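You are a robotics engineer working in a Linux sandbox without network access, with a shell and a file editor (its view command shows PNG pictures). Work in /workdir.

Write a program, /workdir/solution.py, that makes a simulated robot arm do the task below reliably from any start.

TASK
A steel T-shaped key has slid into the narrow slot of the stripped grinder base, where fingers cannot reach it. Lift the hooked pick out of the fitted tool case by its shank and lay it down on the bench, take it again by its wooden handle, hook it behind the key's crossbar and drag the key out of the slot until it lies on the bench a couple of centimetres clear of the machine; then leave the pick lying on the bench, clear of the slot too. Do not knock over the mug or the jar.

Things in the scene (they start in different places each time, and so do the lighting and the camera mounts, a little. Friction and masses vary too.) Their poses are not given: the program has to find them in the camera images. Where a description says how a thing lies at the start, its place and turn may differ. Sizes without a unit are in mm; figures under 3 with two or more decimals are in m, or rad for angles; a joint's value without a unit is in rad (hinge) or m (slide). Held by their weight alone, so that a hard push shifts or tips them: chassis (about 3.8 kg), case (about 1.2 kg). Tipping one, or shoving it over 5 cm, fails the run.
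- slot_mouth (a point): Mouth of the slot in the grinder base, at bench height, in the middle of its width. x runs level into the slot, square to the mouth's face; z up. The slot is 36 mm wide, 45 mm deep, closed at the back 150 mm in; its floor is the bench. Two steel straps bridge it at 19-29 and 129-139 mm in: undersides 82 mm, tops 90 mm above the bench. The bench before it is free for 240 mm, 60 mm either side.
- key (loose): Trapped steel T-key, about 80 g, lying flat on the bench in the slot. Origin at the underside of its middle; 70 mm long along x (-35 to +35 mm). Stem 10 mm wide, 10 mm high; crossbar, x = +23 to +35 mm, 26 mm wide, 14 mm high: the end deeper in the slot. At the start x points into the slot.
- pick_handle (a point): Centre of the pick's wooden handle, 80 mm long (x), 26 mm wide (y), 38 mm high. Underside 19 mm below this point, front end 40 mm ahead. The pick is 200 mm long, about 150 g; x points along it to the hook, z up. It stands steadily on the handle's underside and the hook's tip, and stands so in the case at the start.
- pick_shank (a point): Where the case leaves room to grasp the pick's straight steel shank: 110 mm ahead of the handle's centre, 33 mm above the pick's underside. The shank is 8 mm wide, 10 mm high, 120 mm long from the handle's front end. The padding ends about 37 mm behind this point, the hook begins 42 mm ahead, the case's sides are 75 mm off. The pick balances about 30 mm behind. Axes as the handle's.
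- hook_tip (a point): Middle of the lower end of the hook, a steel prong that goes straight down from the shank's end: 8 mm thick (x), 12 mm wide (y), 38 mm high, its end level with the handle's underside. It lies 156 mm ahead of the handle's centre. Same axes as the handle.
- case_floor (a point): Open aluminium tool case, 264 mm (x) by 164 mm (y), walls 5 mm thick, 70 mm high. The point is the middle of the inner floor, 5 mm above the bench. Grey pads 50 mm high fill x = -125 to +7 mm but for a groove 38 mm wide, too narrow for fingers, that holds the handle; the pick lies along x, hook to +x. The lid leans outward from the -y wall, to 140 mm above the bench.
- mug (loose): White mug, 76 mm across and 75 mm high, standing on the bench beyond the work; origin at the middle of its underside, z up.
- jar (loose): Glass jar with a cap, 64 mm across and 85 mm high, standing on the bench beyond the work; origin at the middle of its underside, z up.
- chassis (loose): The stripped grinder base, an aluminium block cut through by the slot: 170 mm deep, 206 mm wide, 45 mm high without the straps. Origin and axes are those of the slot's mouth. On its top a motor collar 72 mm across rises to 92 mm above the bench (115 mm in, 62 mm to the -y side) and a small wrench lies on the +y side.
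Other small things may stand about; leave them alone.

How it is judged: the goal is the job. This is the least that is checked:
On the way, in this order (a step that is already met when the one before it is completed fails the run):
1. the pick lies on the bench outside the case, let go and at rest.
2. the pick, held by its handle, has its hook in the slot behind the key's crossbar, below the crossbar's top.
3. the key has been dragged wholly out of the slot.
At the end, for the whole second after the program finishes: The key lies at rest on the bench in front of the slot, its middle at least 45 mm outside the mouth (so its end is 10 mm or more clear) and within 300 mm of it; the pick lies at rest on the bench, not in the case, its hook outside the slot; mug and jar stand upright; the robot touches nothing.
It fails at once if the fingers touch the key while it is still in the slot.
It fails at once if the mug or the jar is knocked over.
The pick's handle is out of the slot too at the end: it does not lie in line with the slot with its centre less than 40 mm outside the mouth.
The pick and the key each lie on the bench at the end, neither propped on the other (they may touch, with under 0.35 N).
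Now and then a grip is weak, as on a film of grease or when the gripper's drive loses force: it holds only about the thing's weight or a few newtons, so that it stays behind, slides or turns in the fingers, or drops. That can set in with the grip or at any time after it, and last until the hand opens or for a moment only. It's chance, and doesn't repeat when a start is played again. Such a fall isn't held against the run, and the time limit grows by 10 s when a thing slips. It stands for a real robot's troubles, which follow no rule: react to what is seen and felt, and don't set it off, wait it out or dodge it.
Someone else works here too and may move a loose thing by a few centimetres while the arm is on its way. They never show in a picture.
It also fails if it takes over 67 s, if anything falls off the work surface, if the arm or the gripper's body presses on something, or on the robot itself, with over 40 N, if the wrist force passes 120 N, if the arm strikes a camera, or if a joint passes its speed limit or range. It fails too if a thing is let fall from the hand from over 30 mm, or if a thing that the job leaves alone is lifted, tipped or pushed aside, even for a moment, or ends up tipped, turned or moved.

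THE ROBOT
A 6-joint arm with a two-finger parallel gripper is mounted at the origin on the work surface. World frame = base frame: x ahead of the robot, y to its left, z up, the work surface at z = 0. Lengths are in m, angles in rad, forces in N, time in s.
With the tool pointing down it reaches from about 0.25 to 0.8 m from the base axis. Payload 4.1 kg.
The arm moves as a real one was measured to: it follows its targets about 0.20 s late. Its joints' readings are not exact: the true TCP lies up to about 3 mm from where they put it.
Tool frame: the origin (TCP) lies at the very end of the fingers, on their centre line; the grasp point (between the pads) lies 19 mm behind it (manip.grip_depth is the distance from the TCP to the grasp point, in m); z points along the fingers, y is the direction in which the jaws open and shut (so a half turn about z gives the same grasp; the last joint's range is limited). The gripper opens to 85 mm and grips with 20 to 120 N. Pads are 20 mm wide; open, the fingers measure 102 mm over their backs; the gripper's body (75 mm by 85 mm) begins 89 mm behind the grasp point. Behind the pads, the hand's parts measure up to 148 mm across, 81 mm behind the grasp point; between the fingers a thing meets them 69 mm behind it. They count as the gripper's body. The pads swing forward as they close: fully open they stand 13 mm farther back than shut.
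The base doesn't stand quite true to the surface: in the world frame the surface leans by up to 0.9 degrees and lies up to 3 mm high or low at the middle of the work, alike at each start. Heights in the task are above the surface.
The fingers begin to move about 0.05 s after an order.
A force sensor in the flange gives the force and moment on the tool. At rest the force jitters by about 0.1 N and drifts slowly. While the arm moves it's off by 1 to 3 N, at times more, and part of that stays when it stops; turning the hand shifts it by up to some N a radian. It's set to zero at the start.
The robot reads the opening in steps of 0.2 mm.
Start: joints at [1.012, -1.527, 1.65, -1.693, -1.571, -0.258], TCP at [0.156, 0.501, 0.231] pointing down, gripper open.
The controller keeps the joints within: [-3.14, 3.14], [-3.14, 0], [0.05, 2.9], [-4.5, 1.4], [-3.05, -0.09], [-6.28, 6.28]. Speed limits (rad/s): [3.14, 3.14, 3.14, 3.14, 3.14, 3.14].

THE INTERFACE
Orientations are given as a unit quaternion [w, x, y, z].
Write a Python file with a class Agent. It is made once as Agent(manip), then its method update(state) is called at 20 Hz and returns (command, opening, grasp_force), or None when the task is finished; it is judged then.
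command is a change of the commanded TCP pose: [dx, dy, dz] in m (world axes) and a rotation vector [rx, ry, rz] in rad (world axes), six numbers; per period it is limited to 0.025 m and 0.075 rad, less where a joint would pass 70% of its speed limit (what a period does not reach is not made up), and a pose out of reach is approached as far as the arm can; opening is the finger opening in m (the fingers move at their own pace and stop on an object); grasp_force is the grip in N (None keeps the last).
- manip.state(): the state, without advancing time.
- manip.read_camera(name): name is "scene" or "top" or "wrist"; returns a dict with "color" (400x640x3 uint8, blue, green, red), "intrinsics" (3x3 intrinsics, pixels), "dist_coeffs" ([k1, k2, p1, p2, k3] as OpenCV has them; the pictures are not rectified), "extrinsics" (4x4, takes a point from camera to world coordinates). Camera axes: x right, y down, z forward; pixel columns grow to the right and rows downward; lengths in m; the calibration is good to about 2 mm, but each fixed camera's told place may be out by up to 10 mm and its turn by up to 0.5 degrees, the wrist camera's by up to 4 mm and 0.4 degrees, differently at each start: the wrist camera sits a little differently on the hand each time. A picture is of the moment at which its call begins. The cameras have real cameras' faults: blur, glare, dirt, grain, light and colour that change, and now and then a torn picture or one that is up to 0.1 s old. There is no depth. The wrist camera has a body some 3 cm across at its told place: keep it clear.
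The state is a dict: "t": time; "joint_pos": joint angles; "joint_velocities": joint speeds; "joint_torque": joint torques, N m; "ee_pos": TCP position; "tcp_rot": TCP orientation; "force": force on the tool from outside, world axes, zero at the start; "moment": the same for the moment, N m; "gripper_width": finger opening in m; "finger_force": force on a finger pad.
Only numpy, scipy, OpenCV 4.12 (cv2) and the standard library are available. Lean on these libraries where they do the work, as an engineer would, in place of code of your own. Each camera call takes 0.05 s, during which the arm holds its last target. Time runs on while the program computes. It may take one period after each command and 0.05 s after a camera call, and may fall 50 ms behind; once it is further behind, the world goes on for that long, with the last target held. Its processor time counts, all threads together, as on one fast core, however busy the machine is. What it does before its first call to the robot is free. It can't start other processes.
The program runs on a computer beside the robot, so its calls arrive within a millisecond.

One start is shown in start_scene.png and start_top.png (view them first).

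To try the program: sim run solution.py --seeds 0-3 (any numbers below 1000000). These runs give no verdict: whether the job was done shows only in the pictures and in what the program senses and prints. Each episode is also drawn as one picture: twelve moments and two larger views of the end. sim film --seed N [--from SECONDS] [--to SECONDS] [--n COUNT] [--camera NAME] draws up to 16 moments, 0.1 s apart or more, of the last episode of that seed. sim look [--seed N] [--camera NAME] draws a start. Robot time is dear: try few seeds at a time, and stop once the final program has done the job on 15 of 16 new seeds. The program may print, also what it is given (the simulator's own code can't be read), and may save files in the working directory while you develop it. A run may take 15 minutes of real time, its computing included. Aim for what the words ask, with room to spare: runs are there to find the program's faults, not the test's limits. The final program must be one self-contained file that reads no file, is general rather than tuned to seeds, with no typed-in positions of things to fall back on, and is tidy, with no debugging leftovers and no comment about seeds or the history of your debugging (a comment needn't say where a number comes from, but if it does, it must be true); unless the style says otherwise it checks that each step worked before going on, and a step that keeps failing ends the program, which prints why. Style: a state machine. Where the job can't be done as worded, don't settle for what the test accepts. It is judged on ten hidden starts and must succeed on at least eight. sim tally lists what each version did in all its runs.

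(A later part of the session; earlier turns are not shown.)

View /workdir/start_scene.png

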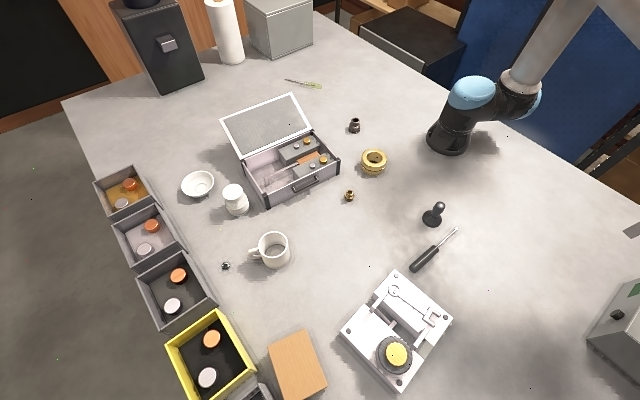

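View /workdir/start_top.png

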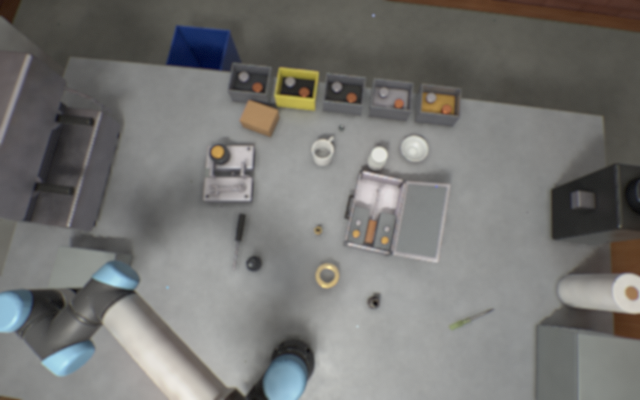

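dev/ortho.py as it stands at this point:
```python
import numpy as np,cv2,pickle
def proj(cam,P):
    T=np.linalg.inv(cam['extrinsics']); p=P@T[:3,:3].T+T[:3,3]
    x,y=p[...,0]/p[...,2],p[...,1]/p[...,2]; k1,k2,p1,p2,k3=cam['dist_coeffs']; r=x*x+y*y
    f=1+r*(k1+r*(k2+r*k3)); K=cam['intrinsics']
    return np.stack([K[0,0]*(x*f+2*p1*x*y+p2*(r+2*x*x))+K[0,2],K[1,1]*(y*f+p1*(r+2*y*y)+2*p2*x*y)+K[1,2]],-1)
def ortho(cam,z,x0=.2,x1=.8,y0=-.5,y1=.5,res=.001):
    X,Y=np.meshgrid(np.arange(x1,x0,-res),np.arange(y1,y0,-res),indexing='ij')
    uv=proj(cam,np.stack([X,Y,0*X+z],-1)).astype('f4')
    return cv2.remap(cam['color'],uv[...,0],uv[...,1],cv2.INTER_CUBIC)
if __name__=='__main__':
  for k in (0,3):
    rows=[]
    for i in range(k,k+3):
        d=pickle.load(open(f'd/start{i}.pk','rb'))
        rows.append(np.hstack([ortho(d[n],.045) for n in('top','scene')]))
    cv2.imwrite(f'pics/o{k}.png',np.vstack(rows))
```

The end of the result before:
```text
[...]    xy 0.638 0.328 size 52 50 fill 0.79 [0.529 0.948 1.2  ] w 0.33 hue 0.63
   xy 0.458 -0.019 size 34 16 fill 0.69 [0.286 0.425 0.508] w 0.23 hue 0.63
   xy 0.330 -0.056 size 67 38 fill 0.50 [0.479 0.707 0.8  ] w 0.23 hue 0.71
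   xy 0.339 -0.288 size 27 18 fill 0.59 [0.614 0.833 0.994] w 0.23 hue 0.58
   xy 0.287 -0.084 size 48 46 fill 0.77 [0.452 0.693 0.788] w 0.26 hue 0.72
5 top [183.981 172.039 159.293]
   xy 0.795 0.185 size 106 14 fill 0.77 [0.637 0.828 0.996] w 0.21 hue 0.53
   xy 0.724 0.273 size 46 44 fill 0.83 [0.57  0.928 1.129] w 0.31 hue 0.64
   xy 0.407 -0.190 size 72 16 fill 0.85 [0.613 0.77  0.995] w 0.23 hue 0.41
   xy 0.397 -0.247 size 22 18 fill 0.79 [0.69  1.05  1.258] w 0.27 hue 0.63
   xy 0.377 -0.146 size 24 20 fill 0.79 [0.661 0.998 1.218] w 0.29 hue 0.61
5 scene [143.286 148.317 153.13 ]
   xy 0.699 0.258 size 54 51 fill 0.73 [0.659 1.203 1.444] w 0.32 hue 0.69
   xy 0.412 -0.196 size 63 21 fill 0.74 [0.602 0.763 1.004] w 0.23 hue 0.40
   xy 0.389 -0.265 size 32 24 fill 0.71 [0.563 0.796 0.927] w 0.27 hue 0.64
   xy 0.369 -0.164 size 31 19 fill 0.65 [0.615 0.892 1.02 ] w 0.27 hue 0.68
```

```bash
cd /workdir; mkdir -p w; cat > dev/collect.py <<'E'
import numpy as np, pickle, os, cv2
from scipy.spatial.transform import Rotation as R
exec(open('/workdir/dev/ortho.py').read().split("if __name__")[0])
def down(y): return R.from_euler('z',y)*R.from_euler('x',np.pi)
def blobs(cam,z):
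    im=ortho(cam,z,.15,.8,-.55,.6,.002).astype('f4');im=cv2.GaussianBlur(im,(0,0),1)
    im=im/np.median(im[im.sum(-1)>0],axis=0);b,g,r=cv2.split(im); w=(r-b)/(r+b+.1)
    N,lab,st,c=cv2.connectedComponentsWithStats((w>.2).astype('u1'));o=[]
    for k in range(1,N):
        if st[k,4]<80: continue
        m=lab==k; (_,_),(a1,a2),an=cv2.minAreaRect(np.argwhere(m).astype('f4'));col=np.median(im[m],axis=0)
        o.append((np.array([.8-c[k,1]*.002,.6-c[k,0]*.002]),2*max(a1,a2),2*min(a1,a2),(col[1]-col[0])/(col[2]-col[0])))
    return o
class Agent:
    def __init__(s,m): s.m=m; s.g=None; s.op=.085; s.log=[]
    def update(s,st):
        s.st=st
        if s.g is None: s.p=st['ee_pos'].copy(); s.r=R.from_quat(st['tcp_rot'],scalar_first=True); s.g=s.run()
        s.log.append((st,s.p.copy()))
        return next(s.g,None)
    def go(s,p,y):
        p0,r0=s.p.copy(),s.r; rv=(down(y)*r0.inv()).as_rotvec(); d=np.array(p)-p0
        n=int(max(np.linalg.norm(d)/.012,np.linalg.norm(rv)/.045,6))+1
        u=np.linspace(0,1,n+1);u=u*u*(3-2*u)
        for k in np.diff(u): s.p=s.p+d*k; yield np.r_[d*k,rv*k],s.op,None
        s.r=down(y)
        for i in range(10): yield np.zeros(6),s.op,None
    def snap(s,n): s.D[n]=dict(s.m.read_camera('wrist'),state=s.st)
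    def run(s):
        s.D={n:s.m.read_camera(n) for n in('top','scene')}
        c=[b[0] for b in blobs(s.D['top'],.092) if 38<b[2] and b[1]<58 and b[3]>.52][0]
        h=[b[0] for b in blobs(s.D['top'],.043) if 60<b[1]<90 and 12<b[2]<32 and b[3]<.47][0]
        m=c+[-.062,-.115]
        yield from s.go([m[0],m[1]+.06,.23],np.pi/2); s.snap('c0')
        yield from s.go([m[0],m[1]+.03,.13],np.pi/2); s.snap('c1')
        yield from s.go([m[0],m[1]-.06,.13],np.pi/2); s.snap('c2')
        yield from s.go([h[0]+.06,h[1],.2],0); s.snap('p0')
        s.op=.045
        yield from s.go([h[0]+.08,h[1],.11],0); s.snap('p1')
        s.D['log']=s.log
        pickle.dump(s.D,open('/workdir/w/%d.pk'%(s.D['top']['extrinsics'][0,3]*1e5),'wb'))
E
sim run dev/collect.py --seeds 1,4,6 || sim run dev/collect.py --seeds 4-6; ls w; python3 - <<'E'
import pickle,glob,cv2,numpy as np
cols=[]
for f in sorted(glob.glob('/workdir/w/*.pk')):
    d=pickle.load(open(f,'rb')); cols.append(np.vstack([d[k]['color'] for k in('c0','c1','c2','p0','p1')]))
cv2.imwrite('/workdir/pics/w.png',np.hstack(cols))
E
```

View /workdir/pics/w.png

```text
seed 1: ran (9.2 s)
  peaks (forces smoothed over 0.04 s; joint_speed as a share of its limit): {'wrist_N': 1.58, 'joint_speed': 0.25}
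seed 4: ran (9.65 s, 0.05 s of it while the program computed)
  peaks (forces smoothed over 0.04 s; joint_speed as a share of its limit): {'wrist_N': 1.58, 'joint_speed': 0.26}
seed 6: ran (9.2 s)
  peaks (forces smoothed over 0.04 s; joint_speed as a share of its limit): {'wrist_N': 1.58, 'joint_speed': 0.26}
seed 1 drawn, picture: /workdir/pics/film_9_1.png
seed 4 drawn, picture: /workdir/pics/film_9_4.png
seed 6 drawn, picture: /workdir/pics/film_9_6.png
3 run
29202.pk
29606.pk
31366.pk
```

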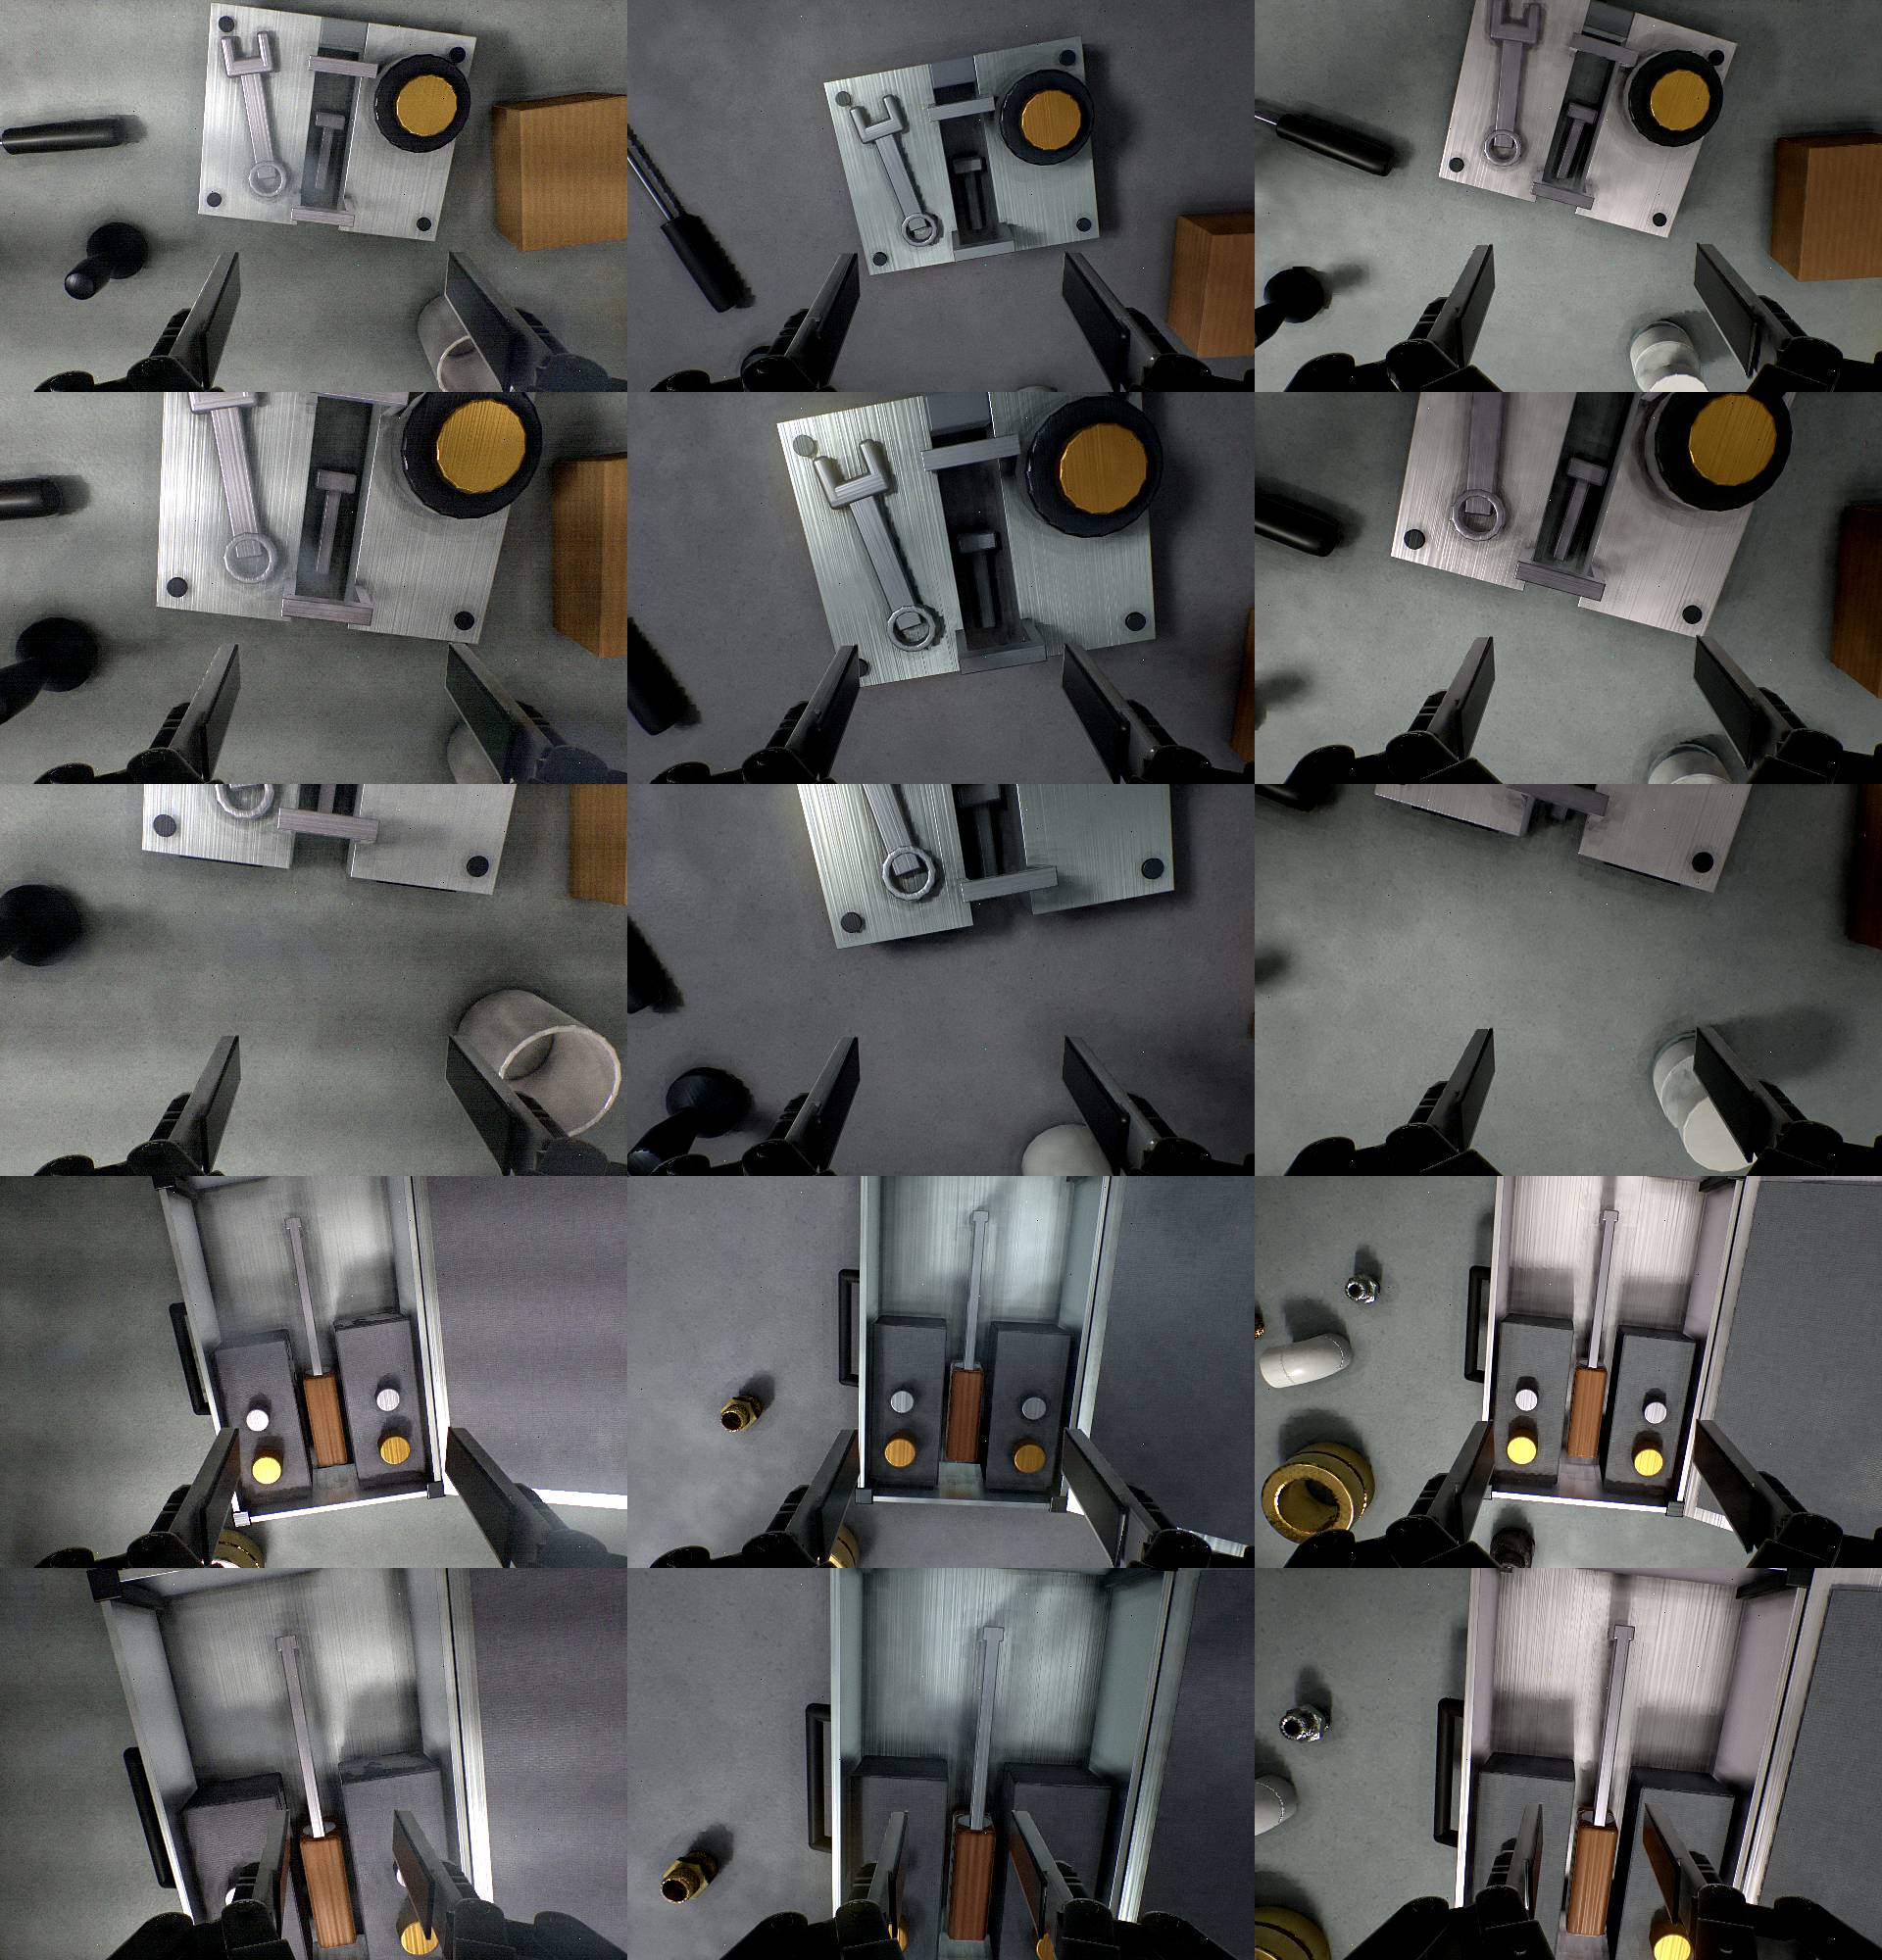

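```bash
cd /workdir; cat > dev/fing.py <<'E'
import sys; sys.path.insert(0,'dev')
from ortho import *
from scipy.spatial.transform import Rotation as R
rows=[]
for i in range(6):
    d=pickle.load(open(f'd/start{i}.pk','rb'));s=d['state'];c=d['wrist']
    Rm=R.from_quat(s['tcp_rot'],scalar_first=True).as_matrix()
    im=cv2.resize(c['color'],None,fx=3,fy=3,interpolation=cv2.INTER_CUBIC)
    im=(255*(im/255)**.7).astype('u1')
    w=s['gripper_width']/2
    for sg in(1,-1):
        for x in(.01,-.01):
            for z in np.arange(-.013,-.06,-.005):
                for y in (w,w+.008):
                    u=proj(c,Rm@np.array([x,sg*y,z])+s['ee_pos'])*3+1
                    cv2.circle(im,tuple(int(v) for v in u),2,(0,0,255) if y==w else (0,255,0),-1)
    rows.append(np.hstack([im[720:1200,500:800],im[720:1200,1320:1680]]))
cv2.imwrite('pics/f.png',np.vstack([np.hstack(rows[:3]),np.hstack(rows[3:])]))
E
python3 dev/fing.py; python3 - <<'E'
import pickle,glob,numpy as np
np.set_printoptions(precision=4,suppress=True,linewidth=200)
d=pickle.load(open(sorted(glob.glob('/workdir/w/*.pk'))[0],'rb'))
for st,p in d['log'][::3]: print('%.2f'%st['t'],(st['ee_pos']-p)*1e3,st['force'].round(2),st['moment'].round(3),st['gripper_width'])
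E
```

View /workdir/pics/f.png

```text
0.00 [0. 0. 0.] [0. 0. 0.] [ 0.002 -0.008  0.006] 0.085462
0.25 [-6.0528  3.4004  0.0237] [-0.38  0.21  0.04] [ 0.032  0.043 -0.001] 0.084943
0.40 [-18.6154  10.4852   0.0577] [-0.62  1.23 -0.41] [0.08  0.079 0.016] 0.084943
0.55 [-31.2347  17.751    0.1024] [-0.49  0.44  0.05] [ 0.028  0.071 -0.014] 0.084943
0.70 [-41.8587  24.0526   0.1451] [-1.13  0.12  0.54] [ 0.017  0.1   -0.039] 0.084943
0.85 [-50.0239  29.0545   0.1748] [-1.48  0.78  0.62] [ 0.04   0.072 -0.029] 0.084943
1.00 [-55.6736  32.6318   0.2052] [-1.51  1.21  0.3 ] [ 0.034  0.07  -0.029] 0.084943
1.15 [-58.7968  34.7107   0.2143] [1.25 0.52 0.9 ] [ 0.022  0.049 -0.01 ] 0.084943
1.30 [-59.4105  35.2174   0.2871] [0.53 0.81 0.16] [ 0.011 -0.003  0.004] 0.084943
1.45 [-57.4021  34.1265   0.3646] [0.28 1.49 0.07] [0.033 0.016 0.003] 0.084943
1.60 [-52.8311  31.4014   0.4109] [-2.8  -0.95  1.01] [-0.018  0.02  -0.044] 0.084943
1.75 [-45.6544  27.0734   0.4086] [-2.07  0.37 -0.91] [ 0.003  0.028 -0.029] 0.084943
1.90 [-35.8894  21.1965   0.3253] [-1.78  0.82 -0.35] [-0.011  0.    -0.02 ] 0.084943
2.05 [-23.5307  13.8284   0.1772] [-2.08  1.31 -0.59] [ 0.013 -0.006 -0.006] 0.084943
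2.20 [-9.3346  5.4702 -0.0005] [-2.04  0.14 -0.63] [-0.055 -0.015 -0.041] 0.084943
2.35 [-2.4095  1.3765 -0.0681] [-1.88  0.55 -0.1 ] [-0.004  0.041 -0.047] 0.084943
2.50 [-0.5637  0.3229 -0.0357] [-1.39  0.18 -0.05] [-0.009  0.04  -0.027] 0.084943
2.65 [-0.1317  0.0768 -0.0074] [-1.53  0.42  0.16] [ 0.004  0.04  -0.008] 0.084943
2.85 [ 0.1152  7.2738 24.1868] [-1.52  0.75  1.17] [ 0.054  0.041 -0.025] 0.084943
3.00 [ 0.76   15.7194 52.0171] [-2.07  0.87  0.99] [ 0.049  0.067 -0.014] 0.084943
3.15 [ 1.0648 12.0001 39.1691] [-1.94  1.89  0.53] [-0.021  0.03  -0.047] 0.084943
3.30 [ 0.2989  3.51   11.2619] [-1.94 -0.87 -0.95] [-0.073  0.046 -0.059] 0.084943
3.45 [0.0605 0.8381 2.7062] [-1.71  0.23  0.26] [-0.009  0.035 -0.024] 0.084943
3.60 [0.012  0.1947 0.6321] [-1.4   0.12  0.35] [-0.002  0.033 -0.04 ] 0.084943
3.80 [-0.0049 13.7606  0.0942] [-1.91  0.95 -0.02] [ 0.085  0.06  -0.056] 0.084943
3.95 [ 0.0976 47.7158  0.0012] [-0.52  2.25 -0.83] [ 0.226  0.061 -0.007] 0.084943
4.10 [ 0.6301 40.4566  0.049 ] [-1.65 -0.1   0.16] [-0.039  0.038 -0.004] 0.084943
4.25 [ 0.49   12.0596  0.0619] [-1.49 -0.12 -0.05] [-0.141  0.07  -0.008] 0.084943
4.40 [0.178  2.9104 0.0541] [-1.48  0.78 -0.45] [-0.025  0.07  -0.023] 0.084943
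4.55 [0.0467 0.6747 0.0156] [-1.9   0.    0.14] [-0.002  0.045 -0.039] 0.084943
4.75 [ 0.5384  3.0884 -0.6407] [-2.26 -0.18  0.16] [ 0.     0.048 -0.066] 0.084943
4.90 [ 2.5601 14.705  -3.2037] [-1.95  1.72 -0.42] [ 0.093  0.052 -0.005] 0.084943
5.05 [ 4.9503 27.7183 -6.0333] [-1.65  0.75  0.11] [ 0.088  0.047 -0.022] 0.084943
5.20 [ 7.1289 38.6406 -8.3378] [-1.64  0.68  0.04] [ 0.041 -0.    -0.024] 0.084943
5.35 [  8.8199  46.6095 -10.0365] [ 0.43  0.65 -0.72] [ 0.044  0.016 -0.027] 0.084943
5.50 [  9.9402  51.4689 -11.08  ] [ 1.02 -0.06  1.43] [ 0.015  0.003 -0.01 ] 0.084943
5.65 [ 10.4397  53.2017 -11.4642] [ 1.28 -0.08  0.69] [-0.032 -0.04   0.033] 0.084943
5.80 [ 10.2632  51.7867 -11.1797] [ 0.34 -1.51  0.65] [-0.071 -0.043  0.031] 0.084943
5.95 [  9.4073  47.2165 -10.2042] [ 2.44 -1.27  0.11] [-0.054 -0.061  0.077] 0.084943
6.10 [ 7.8676 39.4562 -8.5346] [ 0.51 -3.9   1.35] [-0.163 -0.031  0.092] 0.084943
6.25 [ 5.6765 28.4694 -6.1624] [ 1.81 -3.19  2.02] [-0.165 -0.038  0.118] 0.084943
6.40 [ 2.8854 14.272  -3.1046] [ 0.75 -4.9  -0.2 ] [-0.211 -0.012  0.135] 0.084943
6.55 [ 0.8346  3.9488 -0.8768] [ 1.89 -5.01  0.34] [-0.185 -0.046  0.155] 0.084943
6.70 [ 0.2013  0.9402 -0.2184] [ 2.79 -4.62 -0.42] [-0.153 -0.078  0.166] 0.084943
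6.85 [ 0.0441  0.2177 -0.0547] [ 2.67 -3.92 -0.2 ] [-0.118 -0.083  0.173] 0.084943
7.05 [-2.9778  0.0272 13.7671] [ 1.88 -3.81  0.36] [-0.115 -0.027  0.148] 0.079061
7.20 [-10.0135  -0.3312  47.9882] [ 2.12 -4.86  1.56] [-0.159  0.005  0.152] 0.056571
7.35 [-8.1997 -0.5444 40.6694] [ 1.85 -4.81  0.93] [-0.185 -0.065  0.187] 0.04498
7.50 [-2.6003 -0.1338 11.9285] [ 2.25 -5.18 -1.4 ] [-0.155 -0.072  0.161] 0.04498
7.65 [-0.6682 -0.0178  2.8945] [ 2.72 -4.48  0.14] [-0.16  -0.072  0.189] 0.04498
7.80 [-0.1647  0.0047  0.6602] [ 2.23 -4.44  0.42] [-0.131 -0.066  0.172] 0.04498
```

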